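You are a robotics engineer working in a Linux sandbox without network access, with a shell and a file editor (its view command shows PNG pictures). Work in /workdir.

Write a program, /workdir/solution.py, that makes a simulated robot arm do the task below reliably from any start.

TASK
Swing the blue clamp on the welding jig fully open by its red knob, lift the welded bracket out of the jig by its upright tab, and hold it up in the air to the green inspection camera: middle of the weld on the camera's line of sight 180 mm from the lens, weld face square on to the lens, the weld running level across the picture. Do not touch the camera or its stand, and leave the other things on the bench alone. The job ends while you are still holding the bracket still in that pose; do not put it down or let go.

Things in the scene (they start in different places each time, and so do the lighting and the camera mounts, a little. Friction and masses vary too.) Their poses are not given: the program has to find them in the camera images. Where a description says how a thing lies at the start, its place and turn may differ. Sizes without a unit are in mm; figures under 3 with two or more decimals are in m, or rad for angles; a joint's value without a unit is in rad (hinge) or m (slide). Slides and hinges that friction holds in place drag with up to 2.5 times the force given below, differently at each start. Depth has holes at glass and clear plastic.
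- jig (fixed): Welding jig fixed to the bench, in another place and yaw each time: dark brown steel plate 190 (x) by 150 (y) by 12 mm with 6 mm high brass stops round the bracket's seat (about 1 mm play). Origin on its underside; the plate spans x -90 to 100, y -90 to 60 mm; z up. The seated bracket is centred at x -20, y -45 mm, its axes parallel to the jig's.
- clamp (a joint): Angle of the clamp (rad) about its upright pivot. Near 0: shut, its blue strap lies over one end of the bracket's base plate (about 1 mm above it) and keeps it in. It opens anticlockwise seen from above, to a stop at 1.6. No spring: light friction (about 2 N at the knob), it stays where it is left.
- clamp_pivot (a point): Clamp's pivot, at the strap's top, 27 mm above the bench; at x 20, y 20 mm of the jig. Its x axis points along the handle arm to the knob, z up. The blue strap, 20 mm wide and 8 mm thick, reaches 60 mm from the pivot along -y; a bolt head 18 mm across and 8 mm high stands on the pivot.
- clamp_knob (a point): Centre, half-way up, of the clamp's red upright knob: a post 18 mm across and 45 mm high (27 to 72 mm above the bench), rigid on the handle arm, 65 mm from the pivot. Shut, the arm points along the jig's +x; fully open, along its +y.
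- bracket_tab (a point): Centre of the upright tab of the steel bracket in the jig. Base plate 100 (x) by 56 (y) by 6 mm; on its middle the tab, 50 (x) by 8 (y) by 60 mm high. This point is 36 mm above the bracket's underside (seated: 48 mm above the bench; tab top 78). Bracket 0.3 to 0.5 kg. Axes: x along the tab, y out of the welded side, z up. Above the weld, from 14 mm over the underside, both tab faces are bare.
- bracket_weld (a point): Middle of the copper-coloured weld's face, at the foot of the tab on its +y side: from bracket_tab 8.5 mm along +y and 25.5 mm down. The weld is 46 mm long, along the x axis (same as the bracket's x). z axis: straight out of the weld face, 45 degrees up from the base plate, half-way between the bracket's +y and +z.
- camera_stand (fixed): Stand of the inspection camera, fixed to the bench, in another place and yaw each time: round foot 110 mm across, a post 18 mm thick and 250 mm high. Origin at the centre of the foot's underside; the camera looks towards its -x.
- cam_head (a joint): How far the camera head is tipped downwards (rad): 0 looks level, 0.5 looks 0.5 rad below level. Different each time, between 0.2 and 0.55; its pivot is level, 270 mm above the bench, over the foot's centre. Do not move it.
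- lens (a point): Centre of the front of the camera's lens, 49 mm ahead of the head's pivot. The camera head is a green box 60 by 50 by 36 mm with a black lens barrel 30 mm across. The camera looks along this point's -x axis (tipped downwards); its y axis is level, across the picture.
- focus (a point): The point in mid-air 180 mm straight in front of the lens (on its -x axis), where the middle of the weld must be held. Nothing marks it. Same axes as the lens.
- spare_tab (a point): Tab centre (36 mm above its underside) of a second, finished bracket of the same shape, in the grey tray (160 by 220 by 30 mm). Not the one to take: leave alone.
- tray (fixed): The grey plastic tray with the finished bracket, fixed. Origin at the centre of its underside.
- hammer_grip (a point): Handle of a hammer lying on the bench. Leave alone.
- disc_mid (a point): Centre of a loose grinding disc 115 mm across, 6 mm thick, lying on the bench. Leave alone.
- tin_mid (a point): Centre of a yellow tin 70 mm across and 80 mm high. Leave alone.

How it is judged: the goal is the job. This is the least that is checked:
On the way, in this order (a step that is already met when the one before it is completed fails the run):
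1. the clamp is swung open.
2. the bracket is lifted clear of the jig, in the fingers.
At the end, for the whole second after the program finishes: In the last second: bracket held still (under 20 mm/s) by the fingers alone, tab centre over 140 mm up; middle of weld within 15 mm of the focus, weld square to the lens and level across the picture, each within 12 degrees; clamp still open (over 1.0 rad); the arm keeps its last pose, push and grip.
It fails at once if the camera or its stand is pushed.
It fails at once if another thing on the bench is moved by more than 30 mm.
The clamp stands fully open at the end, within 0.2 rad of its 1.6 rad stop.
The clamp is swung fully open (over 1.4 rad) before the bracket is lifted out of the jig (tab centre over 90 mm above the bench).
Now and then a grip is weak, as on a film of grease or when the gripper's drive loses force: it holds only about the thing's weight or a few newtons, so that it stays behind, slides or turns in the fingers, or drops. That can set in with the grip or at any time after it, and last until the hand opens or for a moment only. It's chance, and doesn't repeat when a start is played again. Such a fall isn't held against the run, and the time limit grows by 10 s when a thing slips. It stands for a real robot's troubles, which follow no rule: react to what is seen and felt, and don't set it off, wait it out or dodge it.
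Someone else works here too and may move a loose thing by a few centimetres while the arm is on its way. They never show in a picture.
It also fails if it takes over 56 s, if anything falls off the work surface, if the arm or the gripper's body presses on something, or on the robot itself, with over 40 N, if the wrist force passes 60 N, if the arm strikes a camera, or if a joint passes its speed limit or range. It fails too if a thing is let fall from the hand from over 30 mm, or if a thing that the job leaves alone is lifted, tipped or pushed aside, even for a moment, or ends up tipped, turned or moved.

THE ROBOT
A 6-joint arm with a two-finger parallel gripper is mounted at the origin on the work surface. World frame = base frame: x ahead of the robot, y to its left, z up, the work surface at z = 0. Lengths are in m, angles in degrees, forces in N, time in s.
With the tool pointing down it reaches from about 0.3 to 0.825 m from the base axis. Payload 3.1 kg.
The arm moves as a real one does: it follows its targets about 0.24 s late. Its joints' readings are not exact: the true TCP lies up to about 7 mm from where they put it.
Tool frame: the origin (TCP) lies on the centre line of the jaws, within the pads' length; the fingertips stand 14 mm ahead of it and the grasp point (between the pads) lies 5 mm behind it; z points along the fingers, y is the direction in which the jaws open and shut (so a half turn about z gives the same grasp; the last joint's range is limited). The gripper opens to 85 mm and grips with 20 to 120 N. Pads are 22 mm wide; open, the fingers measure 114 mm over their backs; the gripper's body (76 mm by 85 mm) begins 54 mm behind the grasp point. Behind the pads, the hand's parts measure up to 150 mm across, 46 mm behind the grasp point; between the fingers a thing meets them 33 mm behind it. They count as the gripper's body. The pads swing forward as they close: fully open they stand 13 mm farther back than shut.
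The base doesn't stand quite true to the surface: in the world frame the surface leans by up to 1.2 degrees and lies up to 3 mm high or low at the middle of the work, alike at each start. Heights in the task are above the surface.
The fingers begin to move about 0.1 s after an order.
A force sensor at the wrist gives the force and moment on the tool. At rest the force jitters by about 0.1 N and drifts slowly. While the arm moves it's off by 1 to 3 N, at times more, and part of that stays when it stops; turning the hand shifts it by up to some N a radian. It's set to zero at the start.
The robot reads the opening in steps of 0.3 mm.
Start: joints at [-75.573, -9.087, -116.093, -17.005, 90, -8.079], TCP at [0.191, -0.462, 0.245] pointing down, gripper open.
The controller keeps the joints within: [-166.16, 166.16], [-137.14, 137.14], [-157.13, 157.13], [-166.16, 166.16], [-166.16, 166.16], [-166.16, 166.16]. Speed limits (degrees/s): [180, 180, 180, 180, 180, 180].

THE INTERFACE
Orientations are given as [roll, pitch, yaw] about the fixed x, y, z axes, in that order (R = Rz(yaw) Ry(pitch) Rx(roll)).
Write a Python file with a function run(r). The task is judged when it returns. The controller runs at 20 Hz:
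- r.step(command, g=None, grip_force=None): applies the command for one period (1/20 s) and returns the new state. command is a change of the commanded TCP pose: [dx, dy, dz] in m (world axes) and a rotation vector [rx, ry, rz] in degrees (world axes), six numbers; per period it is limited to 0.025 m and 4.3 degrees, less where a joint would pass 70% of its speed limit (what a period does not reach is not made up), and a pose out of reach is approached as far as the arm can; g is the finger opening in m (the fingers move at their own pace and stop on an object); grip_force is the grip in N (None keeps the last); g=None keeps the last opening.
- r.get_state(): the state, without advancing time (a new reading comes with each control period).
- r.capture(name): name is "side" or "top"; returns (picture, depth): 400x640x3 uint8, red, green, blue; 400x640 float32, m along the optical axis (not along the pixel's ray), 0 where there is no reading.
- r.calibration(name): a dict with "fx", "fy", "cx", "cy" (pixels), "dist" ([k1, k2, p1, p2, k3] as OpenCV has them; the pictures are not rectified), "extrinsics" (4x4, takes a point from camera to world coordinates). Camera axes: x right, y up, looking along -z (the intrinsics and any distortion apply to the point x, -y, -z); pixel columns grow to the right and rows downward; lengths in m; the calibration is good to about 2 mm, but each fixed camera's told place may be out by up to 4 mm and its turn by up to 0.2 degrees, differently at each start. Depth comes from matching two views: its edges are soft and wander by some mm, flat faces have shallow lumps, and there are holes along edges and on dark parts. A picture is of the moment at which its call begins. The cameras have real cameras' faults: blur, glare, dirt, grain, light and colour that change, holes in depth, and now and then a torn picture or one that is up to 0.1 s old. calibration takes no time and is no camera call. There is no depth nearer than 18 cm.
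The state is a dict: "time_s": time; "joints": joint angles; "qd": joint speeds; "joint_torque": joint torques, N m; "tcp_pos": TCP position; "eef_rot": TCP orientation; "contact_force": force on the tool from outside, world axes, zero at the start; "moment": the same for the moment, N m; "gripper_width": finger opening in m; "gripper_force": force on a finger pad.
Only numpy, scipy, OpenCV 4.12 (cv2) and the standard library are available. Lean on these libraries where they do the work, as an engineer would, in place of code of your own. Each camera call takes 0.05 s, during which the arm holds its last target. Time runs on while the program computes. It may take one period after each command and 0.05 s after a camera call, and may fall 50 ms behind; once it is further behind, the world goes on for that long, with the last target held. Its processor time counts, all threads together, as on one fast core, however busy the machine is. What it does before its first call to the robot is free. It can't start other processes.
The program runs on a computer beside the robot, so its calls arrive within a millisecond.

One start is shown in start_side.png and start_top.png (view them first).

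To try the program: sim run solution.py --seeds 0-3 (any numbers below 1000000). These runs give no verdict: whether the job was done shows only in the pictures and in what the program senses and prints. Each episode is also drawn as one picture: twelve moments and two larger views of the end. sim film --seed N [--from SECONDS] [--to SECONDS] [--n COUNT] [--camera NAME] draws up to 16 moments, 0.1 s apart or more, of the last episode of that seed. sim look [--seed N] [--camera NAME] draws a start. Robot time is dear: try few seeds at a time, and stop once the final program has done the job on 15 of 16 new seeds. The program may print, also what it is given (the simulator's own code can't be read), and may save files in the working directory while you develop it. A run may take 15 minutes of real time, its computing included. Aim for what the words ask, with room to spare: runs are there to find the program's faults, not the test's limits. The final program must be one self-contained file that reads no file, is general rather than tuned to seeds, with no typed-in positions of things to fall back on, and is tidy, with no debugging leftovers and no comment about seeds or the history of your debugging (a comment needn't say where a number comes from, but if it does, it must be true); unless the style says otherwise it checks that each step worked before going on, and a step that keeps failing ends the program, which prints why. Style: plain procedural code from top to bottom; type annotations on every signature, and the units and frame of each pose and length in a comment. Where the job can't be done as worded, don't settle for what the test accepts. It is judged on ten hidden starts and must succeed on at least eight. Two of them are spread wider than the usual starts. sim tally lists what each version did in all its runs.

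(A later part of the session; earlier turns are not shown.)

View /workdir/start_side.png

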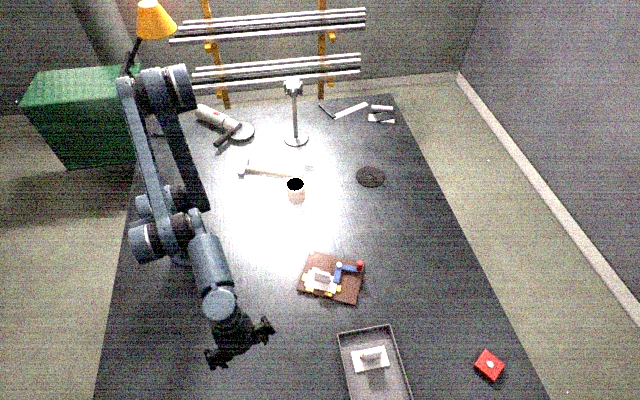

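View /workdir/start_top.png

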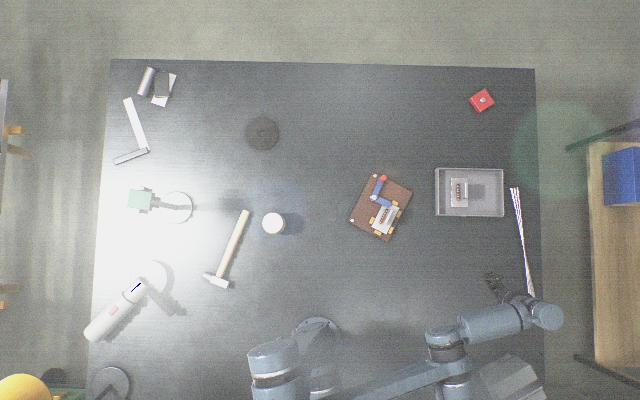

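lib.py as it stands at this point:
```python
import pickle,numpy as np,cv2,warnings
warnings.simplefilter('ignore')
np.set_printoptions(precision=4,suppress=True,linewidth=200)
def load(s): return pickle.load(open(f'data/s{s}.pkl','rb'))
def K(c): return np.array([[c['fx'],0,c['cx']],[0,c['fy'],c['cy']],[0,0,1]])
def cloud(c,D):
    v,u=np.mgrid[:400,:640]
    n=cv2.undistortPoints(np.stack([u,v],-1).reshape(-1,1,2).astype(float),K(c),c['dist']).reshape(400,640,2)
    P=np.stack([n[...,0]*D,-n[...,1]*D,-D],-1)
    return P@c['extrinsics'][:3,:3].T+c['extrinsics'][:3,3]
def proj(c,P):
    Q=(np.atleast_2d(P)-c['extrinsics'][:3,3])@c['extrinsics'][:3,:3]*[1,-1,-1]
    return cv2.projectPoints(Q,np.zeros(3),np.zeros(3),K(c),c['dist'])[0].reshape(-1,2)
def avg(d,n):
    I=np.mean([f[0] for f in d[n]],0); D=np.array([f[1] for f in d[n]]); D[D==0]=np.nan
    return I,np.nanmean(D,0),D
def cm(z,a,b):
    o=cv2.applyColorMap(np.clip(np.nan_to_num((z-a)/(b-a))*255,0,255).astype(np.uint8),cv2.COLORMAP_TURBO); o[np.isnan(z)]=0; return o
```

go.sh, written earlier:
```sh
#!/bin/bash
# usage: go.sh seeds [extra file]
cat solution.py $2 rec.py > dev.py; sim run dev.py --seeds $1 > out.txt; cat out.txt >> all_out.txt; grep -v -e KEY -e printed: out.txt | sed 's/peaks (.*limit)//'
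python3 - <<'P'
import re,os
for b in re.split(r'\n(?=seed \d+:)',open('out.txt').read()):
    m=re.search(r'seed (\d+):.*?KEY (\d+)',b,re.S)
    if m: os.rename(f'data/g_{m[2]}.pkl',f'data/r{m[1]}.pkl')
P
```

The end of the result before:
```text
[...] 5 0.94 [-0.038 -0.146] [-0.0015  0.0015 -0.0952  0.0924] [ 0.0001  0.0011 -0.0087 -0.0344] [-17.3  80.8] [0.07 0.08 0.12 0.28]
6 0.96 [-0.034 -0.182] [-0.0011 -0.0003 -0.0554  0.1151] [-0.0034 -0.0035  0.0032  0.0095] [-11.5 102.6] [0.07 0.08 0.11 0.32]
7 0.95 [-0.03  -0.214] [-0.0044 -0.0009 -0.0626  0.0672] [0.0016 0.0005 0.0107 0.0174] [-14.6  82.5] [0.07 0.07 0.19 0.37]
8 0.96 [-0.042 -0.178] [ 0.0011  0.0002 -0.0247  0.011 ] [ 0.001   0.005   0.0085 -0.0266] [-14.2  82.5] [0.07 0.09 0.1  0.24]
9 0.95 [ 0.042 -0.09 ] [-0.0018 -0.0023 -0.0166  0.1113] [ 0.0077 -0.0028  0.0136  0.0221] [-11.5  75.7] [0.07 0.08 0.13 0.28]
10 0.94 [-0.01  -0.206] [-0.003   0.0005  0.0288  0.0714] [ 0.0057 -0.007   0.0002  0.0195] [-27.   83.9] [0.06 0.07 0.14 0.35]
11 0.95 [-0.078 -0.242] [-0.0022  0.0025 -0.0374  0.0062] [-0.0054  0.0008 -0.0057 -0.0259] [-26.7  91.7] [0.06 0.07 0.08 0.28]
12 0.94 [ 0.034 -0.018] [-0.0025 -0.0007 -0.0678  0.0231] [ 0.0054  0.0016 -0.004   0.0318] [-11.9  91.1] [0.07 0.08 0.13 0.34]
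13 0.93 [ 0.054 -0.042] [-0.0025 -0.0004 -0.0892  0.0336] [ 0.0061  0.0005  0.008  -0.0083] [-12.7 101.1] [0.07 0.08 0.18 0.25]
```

```bash
cd /workdir; time ./go.sh 14-19
```

```text
seed 14: stopped at 17.57 s: the program stopped with an error, or used up its computing time (17.57 s, 0.57 s of it while the program computed)
  : {'wrist_N': 39.67, 'joint_speed': 0.35}
    Traceback (most recent call last):
      File "/workdir/dev.py", line 580, in run
        try: _run(R())
             ~~~~^^^^^
      File "/workdir/dev.py", line 553, in run
        travel(r, aim, bracket @ pose((0, 0, 0.015)) @ grasp, 0.06)
        ~~~~~~^^^^^^^^^^^^^^^^^^^^^^^^^^^^^^^^^^^^^^^^^^^^^^^^^^^^^
      File "/workdir/dev.py", line 483, in travel
        raise JobFailed("the hand met something on its way")
    program.JobFailed: the hand met something on its way
    survey 2.1333 [ 0.591 -0.046  0.001] 44.36024780481713 0.1002968560367124 [0.575 0.398 0.266] [  0.    -25.415  75.612]
    clamp seen at 1.60 rad
    grip [-25.784   2.367  21.99 ] [-29.499   4.456  25.325] [ 0.668 -0.805  5.401]
seed 15: ran (24.07 s, 0.78 s of it while the program computed)
  : {'wrist_N': 17.17, 'joint_speed': 0.35}
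    survey 2.15 [ 0.469 -0.136  0.001] -46.380743192507566 0.10025977385969527 [0.417 0.394 0.267] [ -0.    -22.253 101.908]
    clamp seen at 1.55 rad
    grip [-0.773  0.088  2.353] [ 0.46  -0.497 -0.312] [ 1.275 -3.552  5.42 ]
    weight [-0.234 -0.019 -2.597] 0.007371000000000001 28.37988317012787
    weight [-0.054 -0.148 -0.326] 0.0 0.0
    weight [-0.911 -0.679 -0.346] 0.0 0.0
    held 22.1833 [ 16.182   1.058  30.901   0.    -61.675   0.   ]
    held 22.775 [ 15.978   1.058  31.817  -0.    -62.902  -0.   ]
seed 16: stopped at 10.12 s: the program stopped with an error, or used up its computing time (10.12 s, 0.47 s of it while the program computed)
  : {'wrist_N': 23.8, 'joint_speed': 0.29}
    Traceback (most recent call last):
      File "/workdir/dev.py", line 580, in run
        try: _run(R())
             ~~~~^^^^^
      File "/workdir/dev.py", line 546, in run
        open_clamp(r, aim, views, bench, jig, angle)
        ~~~~~~~~~~^^^^^^^^^^^^^^^^^^^^^^^^^^^^^^^^^^
      File "/workdir/dev.py", line 532, in open_clamp
        travel(r, aim, pose((0, 0, 0.09)) @ aim, 0.25)
        ~~~~~~^^^^^^^^^^^^^^^^^^^^^^^^^^^^^^^^^^^^^^^^
      File "/workdir/dev.py", line 483, in travel
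        raise JobFailed("the hand met something on its way")
    program.JobFailed: the hand met something on its way
    survey 2.125 [ 0.565 -0.111  0.001] 10.597232338840211 0.08205823444622866 [0.404 0.341 0.266] [ -0.    -14.02   96.564]
seed 17: ran (23.59 s, 0.64 s of it while the program computed)
  : {'wrist_N': 16.97, 'joint_speed': 0.34}
    survey 2.15 [ 0.571 -0.14   0.001] -1.9335018193921543 0.11475325778898364 [0.446 0.426 0.266] [  0.    -11.459  93.645]
    clamp seen at 1.60 rad
    grip [ 0.228  0.158 -1.048] [0.531 0.708 0.193] [ 2.257 -1.001  5.533]
    weight [-0.09   0.293 -4.06 ] 0.006279000000000001 119.66242790222168
    weight [-0.064 -0.12  -3.706] 0.006279000000000001 119.69203233718872
    weight [ 0.026 -0.704 -3.76 ] 0.006279000000000001 119.73781228065491
    held 21.7417 [-2.652 -0.443 -6.766 -0.     3.327  0.   ]
    held 22.2917 [-2.496 -0.932 -6.198 -0.    23.704  0.   ]
seed 18: ran (24.57 s, 0.62 s of it while the program computed)
  : {'wrist_N': 18.07, 'joint_speed': 0.35}
    survey 2.0833 [ 0.59  -0.135  0.001] -6.699864610739629 0.09867721063456668 [0.438 0.438 0.267] [ -0.    -29.726  97.937]
    clamp seen at 1.60 rad
    grip [-0.209 -0.03  -0.037] [-0.099  0.163  0.718] [ 1.791 -2.311  5.581]
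    weight [ 0.155 -0.243 -4.12 ] 0.006279000000000001 119.5994782447815
    weight [ 0.288 -0.068 -4.262] 0.006279000000000001 119.5817220211029
    weight [ 0.207 -0.709 -3.534] 0.006279000000000001 119.39886689186096
    held 22.725 [ -1.949   0.251  -1.882   0.    -30.596   0.   ]
    held 23.225 [ -2.938   0.     -2.099  -0.    -15.93   -0.   ]
seed 19: ran (24.47 s, 0.53 s of it while the program computed)
  : {'wrist_N': 18.3, 'joint_speed': 0.34}
    survey 2.0417 [ 0.413 -0.167  0.001] -23.01067304819628 0.08329226993418795 [0.466 0.501 0.266] [ -0.    -20.397  87.976]
    clamp seen at 1.60 rad
    grip [-0.476  0.256  1.167] [-0.121  0.121  2.301] [ 1.881 -2.889  5.618]
    weight [-0.218 -0.223 -4.163] 0.0065520000000000005 119.00246143341064
    weight [ 0.048  0.16  -4.125] 0.0065520000000000005 119.00241136550903
    weight [-0.096 -0.349 -4.153] 0.0065520000000000005 118.83613586425781
    held 22.625 [-4.192 -0.646 -5.214  0.    28.459 -0.   ]
    held 23.125 [-3.927 -0.628 -5.263 -0.    35.919  0.   ]
seed 14 drawn, picture: /workdir/pics/film_21_14.png
seed 15 drawn, picture: /workdir/pics/film_21_15.png
seed 16 drawn, picture: /workdir/pics/film_21_16.png
seed 17 drawn, picture: /workdir/pics/film_21_17.png
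seed 18 drawn, picture: /workdir/pics/film_21_18.png
seed 19 drawn, picture: /workdir/pics/film_21_19.png
6 run

real	1m28.837s
user	0m0.060s
sys	0m0.019s
```

```bash
cd /workdir; cat > st.py <<'E'
import sys,solution as S
from lib import *
np.set_printoptions(precision=1)
L=pickle.load(open(f'data/r{sys.argv[1]}.pkl','rb'));a,b,k=map(float,sys.argv[2:5])
aim=S.pose((.191,-.462,.245),(0,0,np.radians(-75.573+8.079)))@S.DOWN
for i,(c,g,s) in enumerate(L['steps']):
    aim=S.changed(aim,np.r_[c[:3],np.radians(c[3:])]);M=S.tool_pose(s)
    if a<=s['time_s']<=b and i%k==0: print('%.2f'%s['time_s'],s['tcp_pos']*1e3,'err',S.change(aim,M)*1e3,'F',s['contact_force']@M[:3,:3],'M',s['moment']@M[:3,:3]*10,g,'%.1f %.1f'%(s['gripper_width']*1e3,s['gripper_force']))
E
python3 st.py 17 0 30 9; echo; python3 st.py 16 8.5 10.2 2; echo; python3 st.py 14 15.8 17.5 2; echo; python3 st.py 15 15.9 18.4 2
```

View /workdir/pics/film_21_15.png

```text
2.15 [ 190.3 -458.3  240.1] err [-0.7  3.7 -4.9 14.3  1.6 -1.2] F [0.1 0.1 0.1] M [ 0. -0. -0.] None 85.4 0.0
2.60 [ 197.7 -456.   243.3] err [-25.8 -18.1   6.    1.9   3.4 -69.6] F [ 0.7  0.9 -0.6] M [-0.4  0.2  0. ] None 50.0 0.0
3.05 [ 268.8 -405.7  227.2] err [ -57.   -43.3   14.     1.4    3.9 -156.1] F [ 0.3 -0.5 -0.1] M [-0.1 -0.1  0. ] None 50.0 0.0
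3.50 [ 390.1 -314.4  197. ] err [ -72.5  -53.1   16.     4.2    4.9 -194.5] F [-0.5 -0.5  1.7] M [ 0.2 -0.2  0.1] None 50.0 0.0
3.95 [ 523.3 -215.8  166.3] err [ -62.4  -45.5   14.4    5.2    4.3 -165.1] F [0.9 0.  0.8] M [0.5 0.2 0.2] None 50.0 0.0
4.40 [ 621.3 -141.6  142.8] err [-30.7 -20.3   6.6   3.    4.1 -77.3] F [ 0.1  0.  -0.2] M [0.6 0.3 0.2] None 50.0 0.0
4.85 [ 655.5 -117.2  136. ] err [-1.2  0.7  0.9  2.2 -1.4 -2.6] F [-0.4  1.1 -0.2] M [0.5 0.3 0.3] None 50.0 0.0
5.30 [ 658.8 -121.4  127.8] err [ 2.1 -3.3 24.4 -4.6 -4.1 -3.4] F [-0.7  0.9 -0.6] M [0.4 0.3 0.4] None 50.0 0.0
5.75 [ 657.3 -118.6   79.9] err [ 0.6 -0.1 18.  -1.   0.8 -0. ] F [-1.   0.2  0.2] M [0.4 0.2 0.2] None 50.0 0.0
6.20 [ 657.3 -118.3   61.4] err [ 0.6  0.2  1.3 -0.3 -0.3  0.3] F [-1.1  0.8 -0.1] M [0.2 0.3 0.4] 0.023 50.0 0.0
6.65 [ 657.8 -115.4   60.7] err [  1.2   2.1   0.6   4.6  -1.6 -12.7] F [-0.7  1.1 -0.1] M [0.4 0.3 0.3] None 22.9 0.0
7.10 [ 654.7 -114.8   57.4] err [   1.2  -11.9   -2.5   -2.2    3.7 -142.1] F [-2.5  0.6  0.7] M [0.1 0.2 0.3] None 22.9 0.0
7.55 [647.3 -97.7  56. ] err [   7.3  -17.7   -3.7  -10.2    3.7 -226.2] F [3.9 6.  2.5] M [-10.4   9.2   0.4] None 22.9 3.2
8.00 [629.4 -74.1  56.1] err [  11.6   -9.9   -3.5   -1.2    2.6 -215.5] F [0.9 7.1 1.3] M [-9.7  7.4  0.6] None 22.9 2.9
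8.45 [608.9 -63.   56. ] err [   7.    -3.5   -3.5   -1.1    4.  -116.7] F [-1.1  3.6  1.4] M [-8.1  3.3  1. ] None 22.9 2.4
8.90 [599.3 -60.8  56.5] err [  0.8  -1.7  -3.    0.1   5.9 -30.8] F [-1.9  3.8  3.5] M [-6.6  0.5  1.1] None 22.9 2.0
9.35 [597.2 -60.   60.1] err [  2.2  -1.2   0.5  -3.4  -0.2 -28.5] F [-4.5  4.1  2.6] M [-6.1 -3.1  1.3] None 22.9 1.9
9.80 [594.1 -58.8  60.5] err [  2.6   0.    1.   -0.9  -1.7 -27.5] F [-5.4  3.5  0.1] M [-6.2 -4.3  1.3] None 22.9 1.8
10.25 [590.8 -57.9  60.3] err [  2.9   1.    0.8  -0.3  -1.8 -29.8] F [-6.5  9.6  2.2] M [-16.7  -6.9   1.7] None 22.9 4.8
10.70 [590.7 -56.6  60.3] err [-1.2  2.2 -0.8  1.4 -1.5  7.7] F [-2.5 -0.2  0.3] M [0.1 0.9 0.8] None 50.0 0.0
11.15 [591.7 -58.3  97.2] err [ -0.1   0.5 -46.3   2.9   5.4   0.1] F [-1.6  0.5  0.2] M [-0.1  0.7  0.8] None 50.0 0.0
11.89 [592.1 -58.7 149.1] err [ 0.3  0.3 -0.4  0.4  0.9  2.5] F [-2.3  0.3 -0. ] M [0.1 0.9 0.8] None 50.0 0.0
12.34 [591.6 -66.2 151.2] err [  6.2  12.3   4.5  -0.4   0.  155.9] F [-2.6  0.9 -0.3] M [-0.2  0.9  0.7] None 50.0 0.0
12.79 [581.6 -98.2 147.2] err [  9.9  22.    6.3  -1.3   0.6 282.6] F [-0.9 -0.1 -2. ] M [0.3 0.7 0.7] None 50.0 0.0
13.24 [ 567.  -142.7  141.2] err [  9.6  20.5   6.3  -1.5   0.4 268.4] F [-1.7  1.7 -0.8] M [0.3 0.3 0.4] None 50.0 0.0
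13.69 [ 555.9 -177.7  139.2] err [  6.    8.3   7.5  -3.6  -5.5 119.1] F [-0.9  1.6 -1.1] M [0.4 0.2 0.2] None 50.0 0.0
14.14 [ 551.1 -186.7  134.5] err [ 1.4  0.1  3.4 -1.5 -3.2  5.2] F [-0.6  0.9  0.3] M [0.4 0.2 0.2] None 50.0 0.0
14.59 [ 550.4 -186.9  117.2] err [ 0.6  0.2 23.1 -0.2 -0.4  0.1] F [-1.6  0.5 -0. ] M [0.5 0.1 0.1] None 50.0 0.0
15.04 [ 550.1 -187.2   71.7] err [ 0.4  0.2 14.7  0.5  1.1 -0.6] F [-0.6  1.1  0.2] M [0.3 0.2 0.1] None 50.0 0.0
15.49 [ 550.3 -187.4   57.6] err [ 0.5  0.   1.  -0.2 -0.3 -0.7] F [-0.9  0.8 -0. ] M [0.5 0.2 0.2] None 50.0 0.0
15.94 [ 551.2 -184.9   57. ] err [ 1.4  2.5  0.4  6.8 -3.5  1.7] F [ 1.3 -3.1  0.9] M [ 6.3  3.  -0.2] 0 7.6 27.7
16.39 [ 551.3 -184.8   57.2] err [ 1.5  2.7 -0.   1.6 -1.7  3.3] F [-0.4 -1.1 -0.5] M [5.2 2.4 0.6] None 6.3 120.3
16.84 [ 549.  -184.9   62.6] err [-0.7  2.4 -9.   5.1  4.   1.5] F [ 6.5 -1.3  5.1] M [ 6.3 17.5 -0.1] None 6.3 119.5
17.29 [ 546.9 -193.2   70.4] err [-2.8 -6.  -4.7 -2.9  4.2 -7.9] F [-0.7  1.2  3.6] M [0.1 0.3 0.2] None 6.3 119.7
17.74 [ 549.7 -188.4  107. ] err [  0.   -1.8 -40.5  -2.6   2.   -0.9] F [-0.6  0.3  3.9] M [ 0.5 -0.   0.1] None 6.3 119.7
18.19 [ 550.1 -187.6  170.4] err [ 0.5 -1.2 -6.2 -3.2 -1.3 -0.6] F [-0.7  1.8  3.1] M [ 0.6 -0.1  0.3] None 6.3 119.7
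18.64 [ 549.8 -186.2  176.4] err [ 1.3 -4.5 -1.1  6.7  0.7 -1.2] F [-1.   1.3  3.7] M [ 0.2 -0.1  0.2] None 6.3 119.7
19.09 [ 543.7 -155.   183.9] err [ 10.1 -39.5  -6.5  58.8   1.   -9.8] F [-0.4  1.5  5.2] M [0.8 0.3 0.3] None 6.3 119.7
19.54 [524.5 -57.6 203.9] err [ 17.8 -60.7  -9.7 100.7  -4.4 -14.4] F [-0.9  1.2  5.3] M [ 3.  -0.2  0.1] None 6.3 119.7
19.99 [492.6  66.8 222.2] err [ 13.5 -57.9 -15.1 100.2   9.  -16. ] F [-3.1 -1.   6.1] M [5.9 0.3 0.3] None 6.3 119.7
20.44 [466.8 172.4 245.7] err [  4.4 -26.1  -6.   61.7   1.6   0.2] F [-1.  -1.7  2.7] M [ 9.1 -0.1  0.2] None 6.3 119.8
20.89 [459.7 206.9 253.4] err [-0.9  0.1  0.1  8.  -0.4  2.9] F [-1.2 -0.7  3.7] M [8.8 0.4 0.2] None 6.3 119.7

8.53 [583.2 -37.9  56.4] err [   6.2  -11.5   -3.   -12.8    5.2 -130.7] F [-0.1  2.7  1.1] M [-5.3 -4.3  0.1] None 22.9 1.6
8.62 [580.  -37.5  56.4] err [   4.3  -10.9   -3.   -13.1    5.7 -100.6] F [-0.2  3.3 -0. ] M [-4.7 -5.9 -0. ] None 22.9 2.1
8.72 [577.5 -37.2  56.4] err [  2.2 -10.7  -3.  -13.6   6.3 -68.9] F [-2.1  2.7  0.8] M [-3.9 -8.7  0.2] None 22.9 2.9
8.82 [575.8 -37.2  56.4] err [  1.  -10.6  -3.  -14.    6.7 -49.4] F [-3.9  2.7  0.3] M [ -3.1 -11.4   0.3] None 22.9 3.6
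8.93 [575.  -37.1  56.5] err [ -3.7 -10.8  -3.  -14.2   8.   22.6] F [-4.5  1.6  0.2] M [ -2.1 -13.    0.5] 0.05 22.9 4.0
9.03 [574.6 -37.6  56.1] err [ -4.1 -11.3  -3.3 -15.2   9.3  14. ] F [-6.  -5.1  0.3] M [ 11.6 -17.1   0.2] 0.05 28.9 5.2
9.12 [573.3 -39.3  54.8] err [ -5.4 -13.   -4.7 -18.8  13.4  -1.4] F [-12.  -10.4   8.9] M [ 21.5 -28.3   2.4] 0.05 43.7 8.4
9.22 [573.1 -40.1  54.5] err [ -5.7 -13.8  -4.9 -19.9  14.3 -10.4] F [-13.6  -8.7  13.8] M [ 20.1 -30.5   3.4] 0.05 50.0 8.9
9.32 [573.1 -40.   54.5] err [ -5.6 -13.7 -11.  -19.4  14.1 -14.1] F [-12.3  -9.6  10.8] M [ 20.7 -27.1   2.6] None 50.0 7.9
9.43 [572.8 -39.9  54.5] err [ -5.9 -13.6 -27.4 -18.9  16.2 -16.2] F [-13.   -2.8   8.3] M [  8.8 -29.    3.7] None 50.0 8.5
9.53 [569.7 -38.8  56.1] err [ -9.1 -12.5 -48.3 -15.9  27.6 -16.1] F [-9.5 -0.6 15.1] M [  5.8 -23.4   2.9] None 50.0 6.7
9.62 [570.2 -38.4  69.4] err [ -8.5 -12.1 -57.5 -15.4  27.3 -15.5] F [-6.9 -0.2 12. ] M [  5.7 -19.8   2.1] None 50.0 5.6
9.72 [574.7 -34.   91.8] err [ -4.   -7.7 -51.6  -4.6  13.8 -11. ] F [ 5.6 -0.2  0.3] M [-0.6  1.9 -0.9] None 50.0 0.0
9.82 [577.2 -30.4 112.3] err [  7.1  11.8  46.   -4.2 -18.7  10.8] F [ 3.3  1.8 -1.5] M [-0.1  1.7 -0.9] None 50.0 0.0
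9.93 [576.8 -30.2 114.1] err [  6.7  12.   47.8  -1.1 -16.1   9.9] F [ 3.6 -0.8 -0.1] M [ 0.9  1.7 -0.9] None 50.0 0.0
10.03 [576.4 -32.6 107.9] err [ 6.3  9.6 41.6 -0.  -9.6  5.7] F [3.4 1.  0.1] M [-0.6  1.6 -1. ] None 50.0 0.0
10.12 [575.2 -34.8 101.8] err [ 5.2  7.4 35.5  0.8 -5.   1.6] F [4.  0.6 0.5] M [-0.3  1.6 -0.9] None 50.0 0.0

15.82 [609.5 -95.1  59. ] err [ 0.5  0.1  3.   0.   0.1 -0.8] F [ 0.6 -0.8  0.1] M [ 0.2 -0.1  0.3] None 50.0 0.0
15.92 [609.6 -95.1  57.7] err [ 0.5  0.1  1.7 -0.1 -0.3 -0.8] F [ 0.5 -0.1  0.2] M [ 0.1 -0.1  0.2] None 50.0 0.0
16.02 [609.6 -95.1  57.1] err [ 0.6  0.1  1.1 -0.1 -0.4 -0.8] F [ 0.3 -0.1  0. ] M [ 0.1 -0.1  0.1] None 50.0 0.0
16.12 [609.6 -95.1  56.7] err [ 0.5  0.1  0.7 -0.1 -0.4 -0.8] F [ 0.4 -0.   0.1] M [ 0.2 -0.2 -0. ] 0 50.0 0.0
16.22 [609.5 -95.1  56.6] err [ 0.5  0.1  0.6 -0.1 -0.3 -0.8] F [0.5 0.  0. ] M [ 0.2 -0.2  0.2] 0 44.2 0.0
16.32 [609.5 -95.1  56.4] err [ 0.5  0.1  0.4 -0.  -0.2 -0.8] F [ 0.5 -0.   0.1] M [ 0.3 -0.1  0. ] 0 29.2 0.0
16.42 [609.6 -94.5  56.4] err [ 0.6  0.7  0.4  2.6 -0.8 -0.7] F [ 1.5 -0.4  0.4] M [0.8 0.6 0.1] 0 14.2 0.0
16.52 [609.1 -92.1  56.4] err [ 0.1  3.1  0.4 -9.8  3.2  7.4] F [-21.3 -16.2 -21.3] M [ 34.9 -38.2  -0.6] 0 7.9 22.5
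16.62 [609.  -92.3  56.2] err [-0.   2.9  0.2 -1.8  1.6  4.5] F [-13.8 -22.6 -22.8] M [ 44.3 -24.   -2.2] 0 7.9 20.8
16.72 [609.  -92.3  56.4] err [-0.   2.9  0.4 -6.1  2.3  6.1] F [-17.9 -23.9 -26. ] M [ 50.1 -27.5  -2.4] 0 6.3 119.8
16.82 [609.  -92.3  56.5] err [-0.   2.9  0.4 -5.8  2.2  6. ] F [-17.3 -23.8 -25.7] M [ 48.9 -26.   -2.5] 0 6.3 119.7
16.92 [609.  -92.3  56.5] err [-0.   2.9 -0.1 -5.9  2.2  6. ] F [-17.5 -23.4 -25.6] M [ 48.5 -26.3  -2.5] None 6.3 119.6
17.02 [609.  -92.3  56.5] err [-0.   2.8 -4.2 -5.8  2.2  6. ] F [-17.3 -23.7 -25.5] M [ 48.8 -26.1  -2.6] None 6.3 119.7
17.12 [609.  -92.3  56.5] err [-0.   2.8 -9.9 -5.7  2.2  6. ] F [-14.8 -19.8 -20. ] M [ 41.5 -21.7  -2.4] None 6.3 119.2
17.22 [608.5 -91.8  56.8] err [-0.9  3.8 -7.6 -2.3 10.8  0.3] F [0.9 0.7 2.1] M [-0.9  1.1  0.3] None 6.3 116.9
17.32 [607.8 -92.2  57.9] err [-1.9  3.8 -3.5 -1.1 16.7 -2.4] F [ 0.3 -0.7  3.6] M [ 0.  -0.3  0.1] None 6.3 116.9
17.42 [607.8 -93.   58.3] err [-1.9  3.  -3.1  1.7 15.4 -0.9] F [ 0.6 -0.8  3.5] M [ 1.3 -0.2 -0. ] None 6.3 116.9

15.94 [ 424.2 -155.6   59.6] err [ 0.6  0.   3.4 -0.1 -0.5 -1. ] F [-0.1  0.7 -0.3] M [ 0.3 -0.1 -0. ] None 50.0 0.0
16.04 [ 424.2 -155.6   58.1] err [ 0.5 -0.   1.8 -0.5 -0.4 -1. ] F [-0.4  0.5 -0.3] M [ 0.2 -0.2 -0. ] None 50.0 0.0
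16.14 [ 424.2 -155.6   57.4] err [ 0.5 -0.   1.1 -0.4 -0.4 -1. ] F [-0.4  0.3 -0.2] M [0.3 0.  0. ] None 50.0 0.0
16.24 [ 424.2 -155.6   57. ] err [ 0.5 -0.   0.7 -0.4 -0.4 -1. ] F [-0.4  0.1 -0.1] M [ 0.2  0.  -0.1] 0 50.0 0.0
16.34 [ 424.1 -155.6   56.8] err [ 0.5 -0.   0.6 -0.3 -0.3 -1. ] F [-0.4  0.1 -0. ] M [ 0.1 -0.  -0. ] 0 44.2 0.0
16.44 [ 424.1 -155.6   56.7] err [ 0.4  0.   0.4 -0.3 -0.1 -1. ] F [-0.3  0.2 -0.1] M [ 0.1 -0.1 -0. ] 0 29.2 0.0
16.54 [ 424.1 -155.6   56.6] err [ 0.4  0.   0.4 -0.2 -0.  -1. ] F [-0.5  0.2 -0.1] M [ 0.2 -0.   0. ] 0 14.2 0.0
16.64 [ 424.2 -155.5   56.7] err [ 0.5  0.1  0.5 -1.  -0.  -0.3] F [-1.3  0.9 -3.7] M [-0.1 -2.8 -0.2] 0 7.6 29.5
16.74 [ 424.2 -155.5   56.7] err [ 0.5  0.1  0.5 -0.5 -0.3 -0.6] F [-0.8  0.7 -1.5] M [ 0.2 -1.3  0. ] 0 7.6 29.2
16.84 [ 424.4 -155.5   56.9] err [ 0.7  0.1  0.7 -0.4 -1.2 -0.8] F [-0.6  0.5 -3.1] M [-0.1 -0.4  0. ] 0 6.3 120.0
16.94 [ 424.3 -155.4   56.7] err [ 0.6  0.1  0.5 -0.1 -0.7 -0.1] F [0.1 0.2 0.9] M [0.5 0.6 0.2] 0 7.6 30.2
17.04 [ 424.2 -155.5   56.7] err [ 0.6  0.1 -0.1 -0.1 -0.7 -0. ] F [0.1 0.2 0.1] M [0.4 0.7 0.3] None 7.6 29.3
17.14 [ 424.3 -155.5   56.7] err [ 0.6  0.1 -4.1 -0.1 -0.7  0. ] F [0.1 0.1 0.2] M [0.4 0.7 0.2] None 7.6 29.2
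17.24 [ 423.9 -155.3   56.7] err [ 0.3  0.2 -9.9  1.   0.6 -0.1] F [ 0.4  0.1 -0.1] M [1.  1.6 0.1] None 7.6 29.1
17.34 [ 422.5 -154.3   58.1] err [ -1.2   1.2 -12.5   5.3   4.6  -0.5] F [-0.1  0.4  2.4] M [ 1.5  0.5 -0.2] None 7.6 27.3
17.44 [ 421.9 -153.7   62. ] err [-1.8  1.8 -9.2  5.5  5.   0.1] F [-0.3 -0.5  2.3] M [ 2.7  0.5 -0.1] None 7.6 23.6
17.54 [ 421.9 -153.6   65.5] err [-1.8  1.9 -5.7  3.7  5.1  1. ] F [-1.   0.   2.2] M [ 0.8 -0.9 -0.2] None 7.6 20.7
17.64 [ 422.6 -154.1   68.2] err [-1.   1.3 -3.   2.2  3.4  1. ] F [-1.   0.3  2.2] M [ 0.1 -0.5 -0.1] None 7.4 28.4
17.74 [ 423.2 -154.5   69.7] err [-0.5  1.  -1.5  1.4  2.1  1. ] F [-0.6  0.5  2.4] M [ 0.2 -0.6  0.1] None 7.4 28.4
17.84 [ 423.6 -154.7   70.5] err [-0.1  0.8 -0.7  0.9  1.3  1. ] F [-0.7  0.4  2.6] M [ 0.2 -0.6 -0.1] None 7.4 28.4
17.94 [ 423.8 -154.8   71. ] err [ 0.1  0.6 -3.8  0.6  0.9  1. ] F [-0.7  0.4  2.2] M [ 0.2 -0.5 -0.1] None 7.4 28.4
18.04 [ 423.7 -154.9   72.1] err [  0.1   0.4 -12.8   0.8   1.2   0.7] F [-1.   0.2  2.1] M [ 1.  -0.1 -0. ] None 7.4 28.4
18.14 [ 423.7 -155.1   76.4] err [ -0.    0.1 -23.9   1.    1.6   0.2] F [-0.   0.5  3.1] M [ 0.9 -0.1  0.1] None 7.1 28.4
18.24 [ 423.9 -155.3   85.4] err [  0.2  -0.2 -33.5   0.9   1.3   0.2] F [0.7 0.3 3.8] M [ 0.5 -0.1 -0. ] None 6.8 28.4
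18.34 [ 424.6 -155.7   99.2] err [  0.9  -0.7 -38.9  -0.2  -0.4   0.2] F [-0.1  0.8  0.6] M [ 0.1 -0.   0. ] None 0.3 0.0
```

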